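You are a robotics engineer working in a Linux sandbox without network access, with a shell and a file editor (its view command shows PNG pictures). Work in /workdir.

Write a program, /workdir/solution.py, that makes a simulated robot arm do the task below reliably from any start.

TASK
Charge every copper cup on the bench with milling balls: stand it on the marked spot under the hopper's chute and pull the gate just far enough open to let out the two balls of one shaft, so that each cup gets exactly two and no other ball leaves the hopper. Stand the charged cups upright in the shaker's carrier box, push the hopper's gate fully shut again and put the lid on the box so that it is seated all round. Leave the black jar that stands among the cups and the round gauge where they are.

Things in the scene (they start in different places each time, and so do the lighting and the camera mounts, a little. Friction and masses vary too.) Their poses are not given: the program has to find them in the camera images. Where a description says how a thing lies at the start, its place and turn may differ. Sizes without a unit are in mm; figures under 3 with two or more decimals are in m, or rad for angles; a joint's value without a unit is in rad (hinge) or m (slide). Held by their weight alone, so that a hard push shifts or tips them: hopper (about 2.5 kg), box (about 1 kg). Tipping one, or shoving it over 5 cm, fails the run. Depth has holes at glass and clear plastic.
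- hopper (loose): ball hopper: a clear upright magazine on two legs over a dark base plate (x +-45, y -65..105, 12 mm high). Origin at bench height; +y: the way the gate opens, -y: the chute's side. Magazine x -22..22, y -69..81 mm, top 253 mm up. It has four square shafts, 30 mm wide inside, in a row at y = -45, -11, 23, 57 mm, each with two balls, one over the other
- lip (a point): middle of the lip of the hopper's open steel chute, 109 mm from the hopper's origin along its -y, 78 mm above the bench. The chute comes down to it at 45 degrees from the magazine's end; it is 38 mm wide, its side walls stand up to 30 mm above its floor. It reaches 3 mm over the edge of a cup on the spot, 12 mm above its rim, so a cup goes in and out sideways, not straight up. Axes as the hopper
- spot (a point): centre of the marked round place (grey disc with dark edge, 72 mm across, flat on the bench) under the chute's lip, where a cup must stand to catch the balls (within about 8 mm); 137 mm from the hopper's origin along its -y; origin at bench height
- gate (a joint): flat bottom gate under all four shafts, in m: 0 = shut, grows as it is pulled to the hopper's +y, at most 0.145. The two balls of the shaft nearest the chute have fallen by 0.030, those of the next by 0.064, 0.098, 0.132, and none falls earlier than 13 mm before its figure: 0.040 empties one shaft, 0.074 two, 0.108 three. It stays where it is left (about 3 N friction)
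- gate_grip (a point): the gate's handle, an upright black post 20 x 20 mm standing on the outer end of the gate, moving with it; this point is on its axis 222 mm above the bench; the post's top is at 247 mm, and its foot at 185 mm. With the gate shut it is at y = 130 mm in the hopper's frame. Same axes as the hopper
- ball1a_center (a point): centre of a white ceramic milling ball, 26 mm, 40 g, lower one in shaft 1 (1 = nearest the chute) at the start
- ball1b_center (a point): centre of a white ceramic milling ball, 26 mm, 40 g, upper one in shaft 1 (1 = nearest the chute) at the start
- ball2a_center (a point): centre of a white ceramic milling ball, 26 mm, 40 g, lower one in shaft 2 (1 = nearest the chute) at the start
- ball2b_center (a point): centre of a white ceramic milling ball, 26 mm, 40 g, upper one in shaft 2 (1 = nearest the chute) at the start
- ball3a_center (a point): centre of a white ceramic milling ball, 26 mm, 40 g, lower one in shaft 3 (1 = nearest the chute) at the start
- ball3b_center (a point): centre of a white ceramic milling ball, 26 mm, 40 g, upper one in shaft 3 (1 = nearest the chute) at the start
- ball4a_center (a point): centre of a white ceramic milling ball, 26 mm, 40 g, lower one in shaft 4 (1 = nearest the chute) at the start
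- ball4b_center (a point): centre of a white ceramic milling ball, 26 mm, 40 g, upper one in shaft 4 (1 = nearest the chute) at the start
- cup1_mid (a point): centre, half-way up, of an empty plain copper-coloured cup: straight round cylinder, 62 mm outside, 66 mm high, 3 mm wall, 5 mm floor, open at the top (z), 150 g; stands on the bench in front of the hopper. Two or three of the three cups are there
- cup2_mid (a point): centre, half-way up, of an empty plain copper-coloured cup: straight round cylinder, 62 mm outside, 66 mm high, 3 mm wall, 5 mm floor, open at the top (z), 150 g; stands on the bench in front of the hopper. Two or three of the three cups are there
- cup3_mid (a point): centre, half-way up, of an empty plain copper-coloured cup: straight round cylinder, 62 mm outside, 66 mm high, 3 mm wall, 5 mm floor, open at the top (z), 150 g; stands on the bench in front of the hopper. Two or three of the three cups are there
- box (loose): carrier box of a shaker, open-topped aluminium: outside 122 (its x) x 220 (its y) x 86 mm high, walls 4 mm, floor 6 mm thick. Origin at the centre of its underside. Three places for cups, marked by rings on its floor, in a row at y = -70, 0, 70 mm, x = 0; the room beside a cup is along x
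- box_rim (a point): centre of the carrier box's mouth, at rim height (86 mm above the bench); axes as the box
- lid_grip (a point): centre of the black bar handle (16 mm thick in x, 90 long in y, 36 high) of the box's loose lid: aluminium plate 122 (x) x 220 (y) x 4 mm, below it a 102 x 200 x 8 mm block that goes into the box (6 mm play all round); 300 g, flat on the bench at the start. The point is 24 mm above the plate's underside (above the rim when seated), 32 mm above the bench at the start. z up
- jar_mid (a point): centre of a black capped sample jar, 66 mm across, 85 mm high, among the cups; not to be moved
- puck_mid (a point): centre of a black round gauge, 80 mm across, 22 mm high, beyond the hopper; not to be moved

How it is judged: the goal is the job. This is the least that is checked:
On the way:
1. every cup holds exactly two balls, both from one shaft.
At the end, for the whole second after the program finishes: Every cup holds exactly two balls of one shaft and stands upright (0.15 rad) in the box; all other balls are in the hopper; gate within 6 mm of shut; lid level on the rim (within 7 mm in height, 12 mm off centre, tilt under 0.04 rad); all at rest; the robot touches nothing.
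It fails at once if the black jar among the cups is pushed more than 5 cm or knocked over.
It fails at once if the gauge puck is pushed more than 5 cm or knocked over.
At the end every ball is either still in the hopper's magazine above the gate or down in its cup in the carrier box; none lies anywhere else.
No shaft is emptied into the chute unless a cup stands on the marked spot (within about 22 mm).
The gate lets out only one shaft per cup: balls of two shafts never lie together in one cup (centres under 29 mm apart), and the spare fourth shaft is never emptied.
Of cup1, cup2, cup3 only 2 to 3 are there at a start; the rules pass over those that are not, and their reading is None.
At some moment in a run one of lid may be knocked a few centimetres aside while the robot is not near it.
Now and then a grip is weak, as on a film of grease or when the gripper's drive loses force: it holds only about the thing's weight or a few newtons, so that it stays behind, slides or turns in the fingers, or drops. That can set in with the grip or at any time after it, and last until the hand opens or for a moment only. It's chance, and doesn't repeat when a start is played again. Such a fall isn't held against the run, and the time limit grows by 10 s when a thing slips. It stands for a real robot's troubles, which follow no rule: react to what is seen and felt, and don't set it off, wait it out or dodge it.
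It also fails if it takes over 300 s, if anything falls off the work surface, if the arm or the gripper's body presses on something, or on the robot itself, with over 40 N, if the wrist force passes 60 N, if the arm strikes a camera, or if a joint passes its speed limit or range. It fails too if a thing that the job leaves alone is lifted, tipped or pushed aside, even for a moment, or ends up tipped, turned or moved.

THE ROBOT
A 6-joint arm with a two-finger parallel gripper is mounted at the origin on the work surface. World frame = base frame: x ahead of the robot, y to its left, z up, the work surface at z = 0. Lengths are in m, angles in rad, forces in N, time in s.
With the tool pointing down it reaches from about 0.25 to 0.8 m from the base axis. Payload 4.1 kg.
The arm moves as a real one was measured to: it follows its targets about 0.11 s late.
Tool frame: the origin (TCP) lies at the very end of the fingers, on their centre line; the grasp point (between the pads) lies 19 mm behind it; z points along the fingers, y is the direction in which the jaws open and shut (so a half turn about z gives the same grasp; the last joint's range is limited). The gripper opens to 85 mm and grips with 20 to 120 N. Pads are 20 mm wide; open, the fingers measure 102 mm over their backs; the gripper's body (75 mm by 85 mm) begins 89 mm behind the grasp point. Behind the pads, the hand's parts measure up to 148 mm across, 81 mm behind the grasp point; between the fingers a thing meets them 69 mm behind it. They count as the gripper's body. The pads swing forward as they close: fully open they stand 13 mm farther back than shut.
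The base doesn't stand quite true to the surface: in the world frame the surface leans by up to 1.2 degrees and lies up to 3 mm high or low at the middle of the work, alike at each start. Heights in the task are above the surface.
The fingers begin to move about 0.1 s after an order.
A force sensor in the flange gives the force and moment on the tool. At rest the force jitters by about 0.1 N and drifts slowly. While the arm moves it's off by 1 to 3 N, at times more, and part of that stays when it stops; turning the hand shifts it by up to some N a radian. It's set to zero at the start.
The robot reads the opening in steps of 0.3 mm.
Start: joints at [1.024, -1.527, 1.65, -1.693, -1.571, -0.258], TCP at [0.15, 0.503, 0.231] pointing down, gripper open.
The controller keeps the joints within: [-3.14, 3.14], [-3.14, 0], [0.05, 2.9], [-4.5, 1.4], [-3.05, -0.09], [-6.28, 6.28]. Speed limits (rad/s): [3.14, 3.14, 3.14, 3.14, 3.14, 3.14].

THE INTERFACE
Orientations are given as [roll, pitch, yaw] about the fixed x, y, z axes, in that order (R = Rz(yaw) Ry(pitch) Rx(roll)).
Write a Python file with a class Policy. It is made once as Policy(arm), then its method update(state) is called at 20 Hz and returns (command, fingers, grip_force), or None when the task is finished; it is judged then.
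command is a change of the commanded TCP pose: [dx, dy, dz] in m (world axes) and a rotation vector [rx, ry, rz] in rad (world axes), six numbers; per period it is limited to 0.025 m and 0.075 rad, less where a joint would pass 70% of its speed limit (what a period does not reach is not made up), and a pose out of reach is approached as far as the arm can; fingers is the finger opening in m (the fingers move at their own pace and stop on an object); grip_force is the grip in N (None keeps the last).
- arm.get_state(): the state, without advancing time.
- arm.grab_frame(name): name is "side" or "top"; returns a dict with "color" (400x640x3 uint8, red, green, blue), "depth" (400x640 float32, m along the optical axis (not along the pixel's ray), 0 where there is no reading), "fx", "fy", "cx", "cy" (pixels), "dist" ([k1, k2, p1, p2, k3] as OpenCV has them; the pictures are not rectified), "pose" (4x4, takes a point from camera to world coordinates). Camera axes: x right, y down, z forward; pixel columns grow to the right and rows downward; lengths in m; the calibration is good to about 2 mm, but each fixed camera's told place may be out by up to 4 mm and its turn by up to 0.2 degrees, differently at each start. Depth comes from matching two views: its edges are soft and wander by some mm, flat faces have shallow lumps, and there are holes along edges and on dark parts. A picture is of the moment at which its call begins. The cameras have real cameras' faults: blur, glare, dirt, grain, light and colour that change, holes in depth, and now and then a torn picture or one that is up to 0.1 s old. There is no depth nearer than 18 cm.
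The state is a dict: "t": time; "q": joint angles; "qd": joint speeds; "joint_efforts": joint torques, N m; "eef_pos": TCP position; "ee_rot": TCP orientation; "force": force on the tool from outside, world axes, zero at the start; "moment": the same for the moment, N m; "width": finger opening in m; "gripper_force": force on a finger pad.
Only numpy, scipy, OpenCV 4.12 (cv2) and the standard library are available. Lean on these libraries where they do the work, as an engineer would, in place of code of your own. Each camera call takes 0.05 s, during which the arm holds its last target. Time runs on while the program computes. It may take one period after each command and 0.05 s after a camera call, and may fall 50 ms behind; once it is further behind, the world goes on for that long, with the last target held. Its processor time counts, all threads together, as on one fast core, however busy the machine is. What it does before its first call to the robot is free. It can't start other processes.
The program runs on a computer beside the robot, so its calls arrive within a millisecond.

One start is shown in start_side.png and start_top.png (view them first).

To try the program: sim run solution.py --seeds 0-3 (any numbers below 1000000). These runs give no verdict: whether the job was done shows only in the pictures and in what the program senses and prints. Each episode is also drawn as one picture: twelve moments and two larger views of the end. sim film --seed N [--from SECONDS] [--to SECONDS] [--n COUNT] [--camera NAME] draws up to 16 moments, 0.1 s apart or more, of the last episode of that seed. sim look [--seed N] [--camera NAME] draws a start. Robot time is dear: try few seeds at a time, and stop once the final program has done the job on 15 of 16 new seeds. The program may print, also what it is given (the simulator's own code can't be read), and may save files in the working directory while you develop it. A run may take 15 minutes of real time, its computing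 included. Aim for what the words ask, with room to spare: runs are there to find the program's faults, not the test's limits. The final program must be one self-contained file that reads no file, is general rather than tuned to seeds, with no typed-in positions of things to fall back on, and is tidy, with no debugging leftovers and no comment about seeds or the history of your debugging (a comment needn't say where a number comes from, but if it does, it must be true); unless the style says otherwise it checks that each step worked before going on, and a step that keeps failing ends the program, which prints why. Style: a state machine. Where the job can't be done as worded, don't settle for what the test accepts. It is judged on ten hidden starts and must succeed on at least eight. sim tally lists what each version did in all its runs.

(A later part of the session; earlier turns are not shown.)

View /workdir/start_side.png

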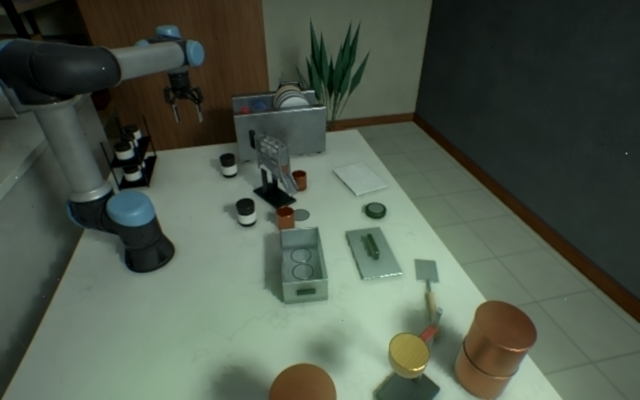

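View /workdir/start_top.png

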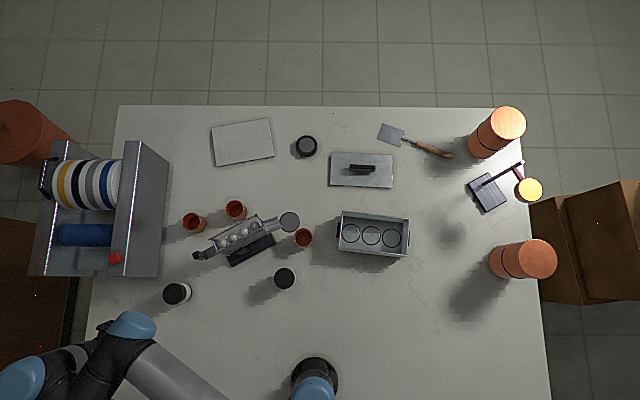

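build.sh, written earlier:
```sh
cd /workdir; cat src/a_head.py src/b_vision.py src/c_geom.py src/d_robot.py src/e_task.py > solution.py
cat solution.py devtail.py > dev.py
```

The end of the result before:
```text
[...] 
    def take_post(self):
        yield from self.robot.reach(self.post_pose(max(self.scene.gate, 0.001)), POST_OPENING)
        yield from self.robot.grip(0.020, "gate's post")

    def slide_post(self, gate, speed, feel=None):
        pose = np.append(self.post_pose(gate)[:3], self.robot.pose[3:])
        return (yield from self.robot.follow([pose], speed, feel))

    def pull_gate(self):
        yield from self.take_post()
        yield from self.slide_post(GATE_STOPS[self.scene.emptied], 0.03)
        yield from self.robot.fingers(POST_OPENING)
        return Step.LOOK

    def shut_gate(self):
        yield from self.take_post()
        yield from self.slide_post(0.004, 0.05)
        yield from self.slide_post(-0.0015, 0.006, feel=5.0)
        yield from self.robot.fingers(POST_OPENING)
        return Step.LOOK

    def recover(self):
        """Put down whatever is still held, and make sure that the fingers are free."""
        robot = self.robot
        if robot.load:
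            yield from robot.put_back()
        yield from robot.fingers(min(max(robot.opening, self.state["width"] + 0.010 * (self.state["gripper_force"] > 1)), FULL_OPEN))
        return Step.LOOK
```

```bash
cd /workdir && bash build.sh && wc -l solution.py && cat src/a_head.py src/b_vision.py
```

```bash
cd /workdir && cat src/c_geom.py src/d_robot.py
```

```bash
cd /workdir && cat src/e_task.py; sim tally
```

```text
1338 solution.py
"""Charge the copper cups with milling balls, pack them into the carrier box and close it.

Everything is measured and planned in the bench frame: z = 0 is the bench as the top
camera sees it.  A flat pose is (x, y, yaw).  A hand pose is (x, y, z, yaw, tilt): the
TCP, the direction of the jaws, and a lean about that direction.  Lengths are in m, angles
in rad.
"""
from collections import Counter
from dataclasses import dataclass
from enum import Enum, auto

import cv2
import numpy as np
from scipy import ndimage, optimize, sparse
from scipy.sparse import csgraph
from scipy.spatial.transform import Rotation

cv2.setNumThreads(1)

DT = 0.05
UP = np.array([0.0, 0.0, 1.0])

CUP_R, CUP_H = 0.031, 0.066
JAR_R, JAR_H = 0.033, 0.085
SPOT_Y, POST_Y, POST_TOP = -0.137, 0.130, 0.247
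SHAFT_Y = (-0.045, -0.011, 0.023, 0.057)
GATE_STOPS = (0.040, 0.074, 0.108)
BOX_HALF, BOX_H, BOX_FLOOR = (0.061, 0.110), 0.086, 0.006
LID_BLOCK, LID_PLATE_TOP, LID_TOP = 0.008, 0.012, 0.050

REACH = (0.28, 0.78)                         # distances from the base axis at which the hand works

CELL = 0.004                                 # pitch of the bench maps
MAP_X = np.arange(0.16, 0.92, CELL)
MAP_Y = np.arange(-0.60, 0.62, CELL)
TALLEST = 0.33                               # anything higher is the arm itself
MAP_XY = np.stack(np.meshgrid(MAP_X, MAP_Y, indexing="ij"), -1)


class Trouble(Exception):
    """A step did not work; the text says why."""


def wrap(angle, period=2 * np.pi):
    return (angle + period / 2) % period - period / 2


def unit(angle):
    return np.array([np.cos(angle), np.sin(angle)])


def to_bench(pose, local):
    """Points (..., 2 or 3) from the frame of a flat pose to the bench frame."""
    out = np.array(local, float)
    c, s = unit(pose[2])
    out[..., :2] = out[..., :2] @ np.array([[c, s], [-s, c]]) + pose[:2]
    return out


def to_local(pose, points):
    out = np.array(points, float)
    c, s = unit(pose[2])
    out[..., :2] = (out[..., :2] - pose[:2]) @ np.array([[c, -s], [s, c]])
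    return out


def within(local, half_x, half_y, centre_y=0.0):
    return (np.abs(local[..., 0]) <= half_x) & (np.abs(local[..., 1] - centre_y) <= half_y)


def with_z(xy, z):
    xy = np.asarray(xy, float)
    return np.concatenate([xy, np.broadcast_to(z, xy.shape[:-1])[..., None]], -1)


def distance(a, b):
    return np.linalg.norm(np.asarray(a)[..., :2] - np.asarray(b)[..., :2], axis=-1)


# ---------------------------------------------------------------- vision

class Camera:
    """A fixed camera, with the bench frame fitted to its first depth pictures."""

    def __init__(self, frames):
        f = frames[0]
        self.matrix = np.array([[f["fx"], 0, f["cx"]], [0, f["fy"], f["cy"]], [0, 0, 1.0]])
        self.dist = np.asarray(f["dist"], float)
        rows, cols = f["depth"].shape
        pixels = np.stack(np.meshgrid(np.arange(cols), np.arange(rows)), -1).astype(np.float32)
        rays = cv2.undistortPoints(pixels.reshape(-1, 1, 2), self.matrix, self.dist)
        rays = with_z(rays.reshape(rows, cols, 2), 1.0)
        pose = np.asarray(f["pose"], float)
        cloud = (rays * merge_depth(frames)[..., None])[::3, ::3] @ pose[:3, :3].T + pose[:3, 3]
        slope_x, slope_y, height = self.fit_bench(cloud.reshape(-1, 3))
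        self.bench_rot = Rotation.align_vectors([[-slope_x, -slope_y, 1.0]], [UP])[0]
        self.bench_origin = np.array([0.0, 0.0, height])
        turn = self.bench_rot.as_matrix().T @ pose[:3, :3]
        self.eye = self.bench_rot.inv().apply(pose[:3, 3] - self.bench_origin)
        self.rays = (rays @ turn.T).astype(np.float32)
        self.rvec, self.tvec = cv2.Rodrigues(turn.T)[0], -turn.T @ self.eye

    @staticmethod
    def fit_bench(p):
        p = p[(np.abs(p[:, 2]) < 0.025) & (np.abs(p[:, 0] - 0.45) < 0.35) & (np.abs(p[:, 1]) < 0.5)]
        for _ in range(6):
            basis = with_z(p[:, :2], 1.0)
            plane = np.linalg.lstsq(basis, p[:, 2], rcond=None)[0]
            residual = p[:, 2] - basis @ plane
            p = p[np.abs(residual) < 2.5 * residual.std()]
        return plane

    def project(self, points):
        flat = np.ascontiguousarray(points, float).reshape(-1, 3)
        pixels = cv2.projectPoints(flat, self.rvec, self.tvec, self.matrix, self.dist)[0]
        return pixels.reshape(points.shape[:-1] + (2,))


def merge_depth(frames):
    """Median of the readings that each pixel has; NaN where most pictures have a hole."""
    stack = np.sort(np.array([f["depth"] for f in frames]), 0)
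    holes = (stack <= 0).sum(0)
    middle = np.minimum((holes + len(frames)) // 2, len(frames) - 1)
    depth = np.take_along_axis(stack, middle[None], 0)[0]
    return np.where(2 * holes > len(frames), np.nan, depth)


class View:
    """Several pictures merged into height, brightness and redness images."""

    def __init__(self, camera, frames):
        self.camera = camera
        self.points = camera.rays * merge_depth(frames)[..., None] + camera.eye.astype(np.float32)
        x, y, z = np.moveaxis(self.points, -1, 0)
        self.on_map = (x > MAP_X[0]) & (x < MAP_X[-1]) & (y > MAP_Y[0]) & (y < MAP_Y[-1]) & (z < TALLEST)
        self.height = np.nan_to_num(z)
        bare = np.flatnonzero(self.on_map & (np.abs(z) < 0.005))[::20]
        balanced = [f["color"] / np.median(f["color"].reshape(-1, 3)[bare], 0).clip(1) for f in frames]
        colour = np.sort(np.array(balanced, np.float32), 0)[1:-1].mean(0)
        grey = colour.mean(-1)
        self.light = np.log(grey + 0.15)
        self.red = colour[..., 0] - (colour[..., 1] + colour[..., 2]) / 2
        self.copper = self.red / (grey + 0.15)
        self.relief = self.to_map(self.height)

    def to_map(self, image):
        """Plan view of an image: the largest value that falls into each map cell."""
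        cells = np.rint((self.points[self.on_map][:, :2] - MAP_XY[0, 0]) / CELL).astype(int)
        plan = np.zeros(MAP_XY.shape[:2], np.float32)
        np.maximum.at(plan, tuple(cells.T), image[self.on_map])
        return plan

    def sample(self, image, points):
        pixels = self.camera.project(points)
        return ndimage.map_coordinates(image, np.moveaxis(pixels[..., ::-1], -1, 0), order=1, mode="nearest")

    def visible(self, points, ceiling):
        """Whether nothing higher than the ceiling stands between the points and the camera."""
        return self.sample(self.height, points) < ceiling


@dataclass
class Mark:
    """An outline on a thing: rows of points across it, and the weights that detect it."""
    image: np.ndarray
    points: np.ndarray
    weights: np.ndarray
    ceiling: float


FALLING = ((-0.003, -0.001, 0.001, 0.003), (0.5, 0.5, -0.5, -0.5))
RISING = (FALLING[0], (-0.5, -0.5, 0.5, 0.5))
DARK_LINE = ((-0.0045, -0.0008, 0.0008, 0.0045), (0.5, -0.5, -0.5, 0.5))


def mark(image, outline, z, profile, contrast, ceiling):
    (xy, normals), (offsets, weights) = outline, profile
    rows = xy[:, None] + normals[:, None] * np.array(offsets)[:, None]
    return Mark(image, with_z(rows, z), np.array(weights) / contrast, ceiling)


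def circle(radius, centre_y=0.0, count=48):
    normals = unit(np.linspace(0, 2 * np.pi, count, endpoint=False)).T
    return normals * radius + (0.0, centre_y), normals


def rectangle(half_x, half_y, centre_y=0.0, pitch=0.005):
    xy, normals = [], []
    for normal, half, reach in (((1, 0), half_x, half_y), ((0, 1), half_y, half_x)):
        along = np.linspace(0.003 - reach, reach - 0.003, max(6, int(2 * reach / pitch)))
        for sign in (-1, 1):
            xy.append(sign * half * np.array(normal) + np.outer(along, normal[::-1]))
            normals.append(np.tile(sign * np.array(normal), (len(along), 1)))
    return np.concatenate(xy) + (0.0, centre_y), np.concatenate(normals)


def silhouette(view, pose, outline, low, high):
    """Heights at which an upright prism shows its outline: its foot on the camera's side, else its top."""
    xy, normals = outline
    facing = ((to_local(pose, view.camera.eye[:2]) - xy) * normals).sum(1) > 0
    return np.where(facing, low, high)[:, None]


def fit_marks(view, marks, pose, search, lever=None):
    """Shift a flat pose (and turn it, given a lever arm) until the marks lie on their images.

    Returns the pose and how clearly the marks show there, from 0 to 1."""
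    pose = np.array(pose, float)
    shown = [m.points[view.visible(to_bench(pose, m.points), m.ceiling).all(1)] for m in marks]
    count = sum(map(len, shown))
    if count < 8:
        return pose, 0.0

    def moved(step):
        return pose + (step[0], step[1], step[2] / lever if lever else 0.0)

    def cost(step):
        return -sum(np.tanh(view.sample(m.image, to_bench(moved(step), points)) @ m.weights).sum()
                    for m, points in zip(marks, shown) if len(points)) / count

    size = 3 if lever else 2
    start = optimize.brute(cost, [(-search, search)] * size, Ns=2 * round(search / 0.003) + 1, finish=None)
    simplex = start + np.vstack([np.zeros(size), 0.0012 * np.eye(size)])
    best = optimize.minimize(cost, start, method="Nelder-Mead",
                             options=dict(initial_simplex=simplex, xatol=1e-4, fatol=1e-3, maxfev=120))
    return moved(best.x), -best.fun


def local_grid(reach, pitch=CELL):
    axis = np.arange(-round(reach / pitch), round(reach / pitch) + 1) * pitch
    return np.stack(np.meshgrid(axis, axis, indexing="ij"), -1)


def cover(plan, pattern):
    pattern = pattern.astype(np.float32)
    return cv2.filter2D(plan.astype(np.float32), -1, pattern / pattern.clip(0).sum(),
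                        borderType=cv2.BORDER_CONSTANT)


def match_shape(layers, reach, period):
    """Flat pose at which the weight patterns of the (map, pattern) layers cover their maps best, and how well."""
    grid = local_grid(reach)

    def best_of(yaws, low, high):
        found = []
        for yaw in yaws:
            local = to_local((0.0, 0.0, yaw), grid)
            score = np.prod([cover(plan[low[0]:high[0], low[1]:high[1]], pattern(local)).clip(0)
                             for plan, pattern in layers], 0)
            found.append((score.max(), low + np.unravel_index(score.argmax(), score.shape), yaw))
        return max(found, key=lambda item: item[0])

    _, cell, yaw = best_of(np.arange(0, period, 0.14), np.zeros(2, int), MAP_XY.shape)
    margin = len(grid) // 2 + 6
    score, cell, yaw = best_of(yaw + np.linspace(-0.1, 0.1, 11), (cell - margin).clip(0), cell + margin)
    return np.append(MAP_XY[tuple(cell)], wrap(yaw, period)), score


def require_seen(score, name):
    if score < 0.25:
        raise Trouble(f"the {name} is not to be seen")


def band(plan, low, high):
    return (plan > low) & (plan < high)


def find_hopper(view):
    """Flat pose of the hopper, its gate being shut."""
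    def top(p):
        return within(p, 0.022, 0.075, 0.006) + 2.0 * within(p, 0.012, 0.030, 0.112) \
            - 0.5 * (within(p, 0.060, 0.150, 0.020) & ~within(p, 0.030, 0.112, 0.036))

    tall = band(view.relief, 0.170, 0.275)
    groups = ndimage.label(ndimage.binary_dilation(tall, iterations=2))[0]
    tall &= ~np.isin(groups, np.concatenate([groups[0], groups[-1], groups[:, 0], groups[:, -1]]))
    pose, score = match_shape([(tall, top)], 0.18, 2 * np.pi)
    require_seen(score, "hopper")
    for search in (0.006, 0.003):
        pose = fit_marks(view, hopper_marks(view, pose) + [post_mark(view, pose, 0.0)], pose, search, 0.12)[0]
    return pose


def hopper_marks(view, pose):
    base = rectangle(0.045, 0.085, 0.020)
    return [mark(view.light, base, silhouette(view, pose, base, 0.0, 0.012), RISING, 0.5, 0.025),
            mark(view.light, circle(0.034, SPOT_Y, 72), 0.0, DARK_LINE, 0.3, 0.008)]


def post_mark(view, pose, gate):
    post = rectangle(0.010, 0.010, POST_Y + gate, pitch=0.002)
    return mark(view.light, post, silhouette(view, pose, post, POST_TOP - 0.010, POST_TOP), RISING, 0.3, 0.27)


def find_gate(view, hopper):
    """How far the gate is open, from where the top of its post is."""
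    p = to_local(hopper, view.points[band(view.height, 0.232, 0.256)])
    along = p[within(p, 0.016, 0.095, POST_Y + 0.070), 1]
    if len(along) < 6:
        raise Trouble("the gate's post is not to be seen")
    gate = np.median(along) - POST_Y
    shifted = fit_marks(view, [post_mark(view, hopper, gate)], hopper, 0.003)[0]
    return gate + to_local(hopper, shifted[:2])[1]


def shaft_is_full(view, hopper, shaft):
    """Whether a ball lies above the gate in a shaft; an empty shaft shows only clear walls."""
    p = to_local(hopper, view.points[band(view.height, 0.195, 0.243)])
    return within(p, 0.009, 0.008, SHAFT_Y[shaft]).sum() >= 10


def find_box(view):
    def walls(p):
        return (within(p, 0.063, 0.112) & ~within(p, 0.054, 0.103)) - 0.15 * within(p, 0.045, 0.094)

    pose, score = match_shape([(band(view.relief, 0.035, 0.100), walls)], 0.135, np.pi)
    require_seen(score, "box")
    rings = [mark(view.light, circle(CUP_R, y), BOX_FLOOR, DARK_LINE, 0.3, 0.022) for y in (-0.07, 0.0, 0.07)]
    return fit_marks(view, rings, pose, 0.006, 0.1)[0]


def fit_box_walls(view, pose):
    """The box's pose by its walls: less exact than by its rings, but cups do not hide them."""
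    ridge = ((-0.010, -0.002, 0.002, 0.010), (-0.5, 0.5, 0.5, -0.5))
    walls = mark(view.height, rectangle(0.059, 0.108), 0.07, ridge, 0.06, 0.12)
    return fit_marks(view, [walls], pose, 0.009, 0.1)[0]


def find_lid(view):
    """Flat pose of the lid and the height of its underside: on the bench or on the box."""
    def plate(p):
        return within(p, 0.058, 0.107) & ~within(p, 0.016, 0.053)

    def bar(p):
        return within(p, 0.007, 0.043) - 0.3 * (within(p, 0.030, 0.070) & ~within(p, 0.016, 0.053))

    relief = cv2.medianBlur(view.relief, 3)
    found = [(*match_shape([(band(relief - rest, low, 0.020), plate), (band(relief - rest, 0.026, 0.065), bar)],
                           0.125, np.pi), rest) for rest, low in ((0.0, 0.006), (BOX_H - 0.004, 0.0))]
    pose, score, rest = max(found, key=lambda item: item[1])
    require_seen(score, "lid")
    if rest:
        rest = np.median(relief[plate(to_local(pose, MAP_XY))]) - LID_PLATE_TOP
    return fit_lid(view, pose, rest, 0.006)[0], rest


def fit_lid(view, pose, rest, search):
    handle, low, high = rectangle(0.008, 0.045, pitch=0.002), rest + LID_PLATE_TOP, rest + LID_TOP
    marks = [mark(view.light, handle, silhouette(view, pose, handle, low, high), RISING, 0.6, high + 0.01)]
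    if not rest:    # on the box, depth does not tell the plate's edge from the walls
        marks.append(mark(view.height, rectangle(*BOX_HALF, pitch=0.008), low - 0.004, FALLING, 0.008, low + 0.012))
    return fit_marks(view, marks, pose, search, 0.1)


def lid_slope(view, pose):
    """Tilt of the lid's plate."""
    p = to_local(pose, view.points[view.on_map])
    p = p[within(p, 0.050, 0.098) & ~within(p, 0.025, 0.062)]
    p = p[np.abs(p[:, 2] - np.median(p[:, 2])) < 0.02]
    return np.hypot(*np.linalg.lstsq(with_z(p[:, :2], 1.0), p[:, 2], rcond=None)[0][:2])


def fit_cup(view, xy, floor=0.0):
    """Centre of the upright cup near xy, and how clearly its outline shows."""
    pose, wall = np.append(xy, 0.0), circle(CUP_R)
    inside = to_bench(pose, with_z(circle(0.9 * CUP_R)[0], floor + CUP_H))
    contrast = max(np.percentile(view.sample(view.red, inside), 75), 0.05)
    for search in (0.009, 0.003):
        z = silhouette(view, pose, wall, floor, floor + CUP_H)
        pose, clear = fit_marks(view, [mark(view.red, wall, z, FALLING, contrast, floor + CUP_H + 0.008)], pose, search)
    return pose[:2], clear


@dataclass(eq=False)
class Cup:
    xy: np.ndarray
    floor: float        # height of what it stands on
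    fill: float         # mean height of its inside: about 5 mm when empty, 20 mm with two balls
    charged: bool = False


def cup_fill(view, xy, floor):
    inside = local_grid(0.016, 0.002)
    inside = with_z(inside[np.linalg.norm(inside, axis=-1) < 0.016] + xy, floor + 0.03)
    return view.sample(view.height, inside).mean() - floor


def is_hollow_ring(view, xy):
    """Whether depth shows a free-standing wall all round a low middle."""
    normals = circle(1.0, count=12)[0]
    wall = view.sample(view.height, with_z(xy + normals[:, None] * np.arange(0.022, 0.036, 0.003)[:, None], 0.05))
    beyond = view.sample(view.height, with_z(xy + 0.052 * normals, 0.03))
    return band(wall.max(1), 0.016, 0.075).sum() >= 10 and cup_fill(view, xy, 0.0) < 0.012 and np.median(beyond) < 0.008


def find_cups(view, floor_at, expected=()):
    """The standing cups, reddest first.  One that haze makes faint must be expected or show its shape."""
    radius = np.linalg.norm(local_grid(0.044), axis=-1)
    red = view.sample(view.red, with_z(MAP_XY, 0.06))
    score = cover(red, band(radius, 0.021, 0.031)) - cover(red, band(radius, 0.035, 0.043))
    cups = []
    while score.max() > 0.03:
        peak, centre = score.max(), MAP_XY[np.unravel_index(score.argmax(), score.shape)]
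        score[distance(MAP_XY, centre) < 0.050] = 0
        heights = view.relief[distance(MAP_XY, centre) < 0.034]
        if np.hypot(*centre) > REACH[1] or np.percentile(heights, 90) < 0.015 or np.percentile(heights, 65) > 0.075:
            continue
        if peak > 0.12 or any(distance(centre, xy) < 0.022 for xy in expected) or is_hollow_ring(view, centre):
            floor = floor_at(centre)
            xy, clear = fit_cup(view, centre, floor)
            if clear > 0.18 and all(distance(xy, cup.xy) > 0.055 for cup in cups):
                cups.append(Cup(xy, floor, cup_fill(view, xy, floor)))
    return cups


def find_clutter(view, known):
    """Solids around whatever else stands on the bench."""
    height = cv2.medianBlur(view.height, 3)
    level = cv2.morphologyEx(height, cv2.MORPH_GRADIENT, np.ones((3, 3), np.uint8)) < 0.016
    relief = view.to_map(height * level)
    mask = ndimage.binary_opening(ndimage.binary_closing(relief > 0.008))
    mask[mask] = flat_gap(known, MAP_XY[mask]).min(-1) > 0.010
    groups, count = ndimage.label(mask)
    solids = []
    for group in range(1, count + 1):
        cells = groups == group
        if cells.sum() < 30:
            continue
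        xy, top = MAP_XY[cells].astype(np.float32) * 1000, relief[cells].max() + 0.003
        (x, y), (length, width), angle = cv2.minAreaRect(xy)
        centre, radius = cv2.minEnclosingCircle(xy)
        rim = np.clip(0.12 * top, 0.003, 0.010)     # the taller a thing, the more of its edge depth loses
        if abs(top - JAR_H - 0.005) < 0.01 and abs(radius / 1000 - JAR_R + 0.005) < 0.005:
            cap = np.append(MAP_XY[cells & (relief > top - 0.016)].mean(0), 0.0)
            solids.append(solid(cap, 0, 0, 0, top, radius=JAR_R + 0.002))
        elif np.pi * radius ** 2 < 1.2 * length * width:
            solids.append(solid((centre[0] / 1000, centre[1] / 1000, 0), 0, 0, 0, top, radius=radius / 1000 + rim))
        else:
            solids.append(solid((x / 1000, y / 1000, np.radians(angle)), length / 2000, width / 2000, 0, top,
                                radius=rim))
    return solids
```

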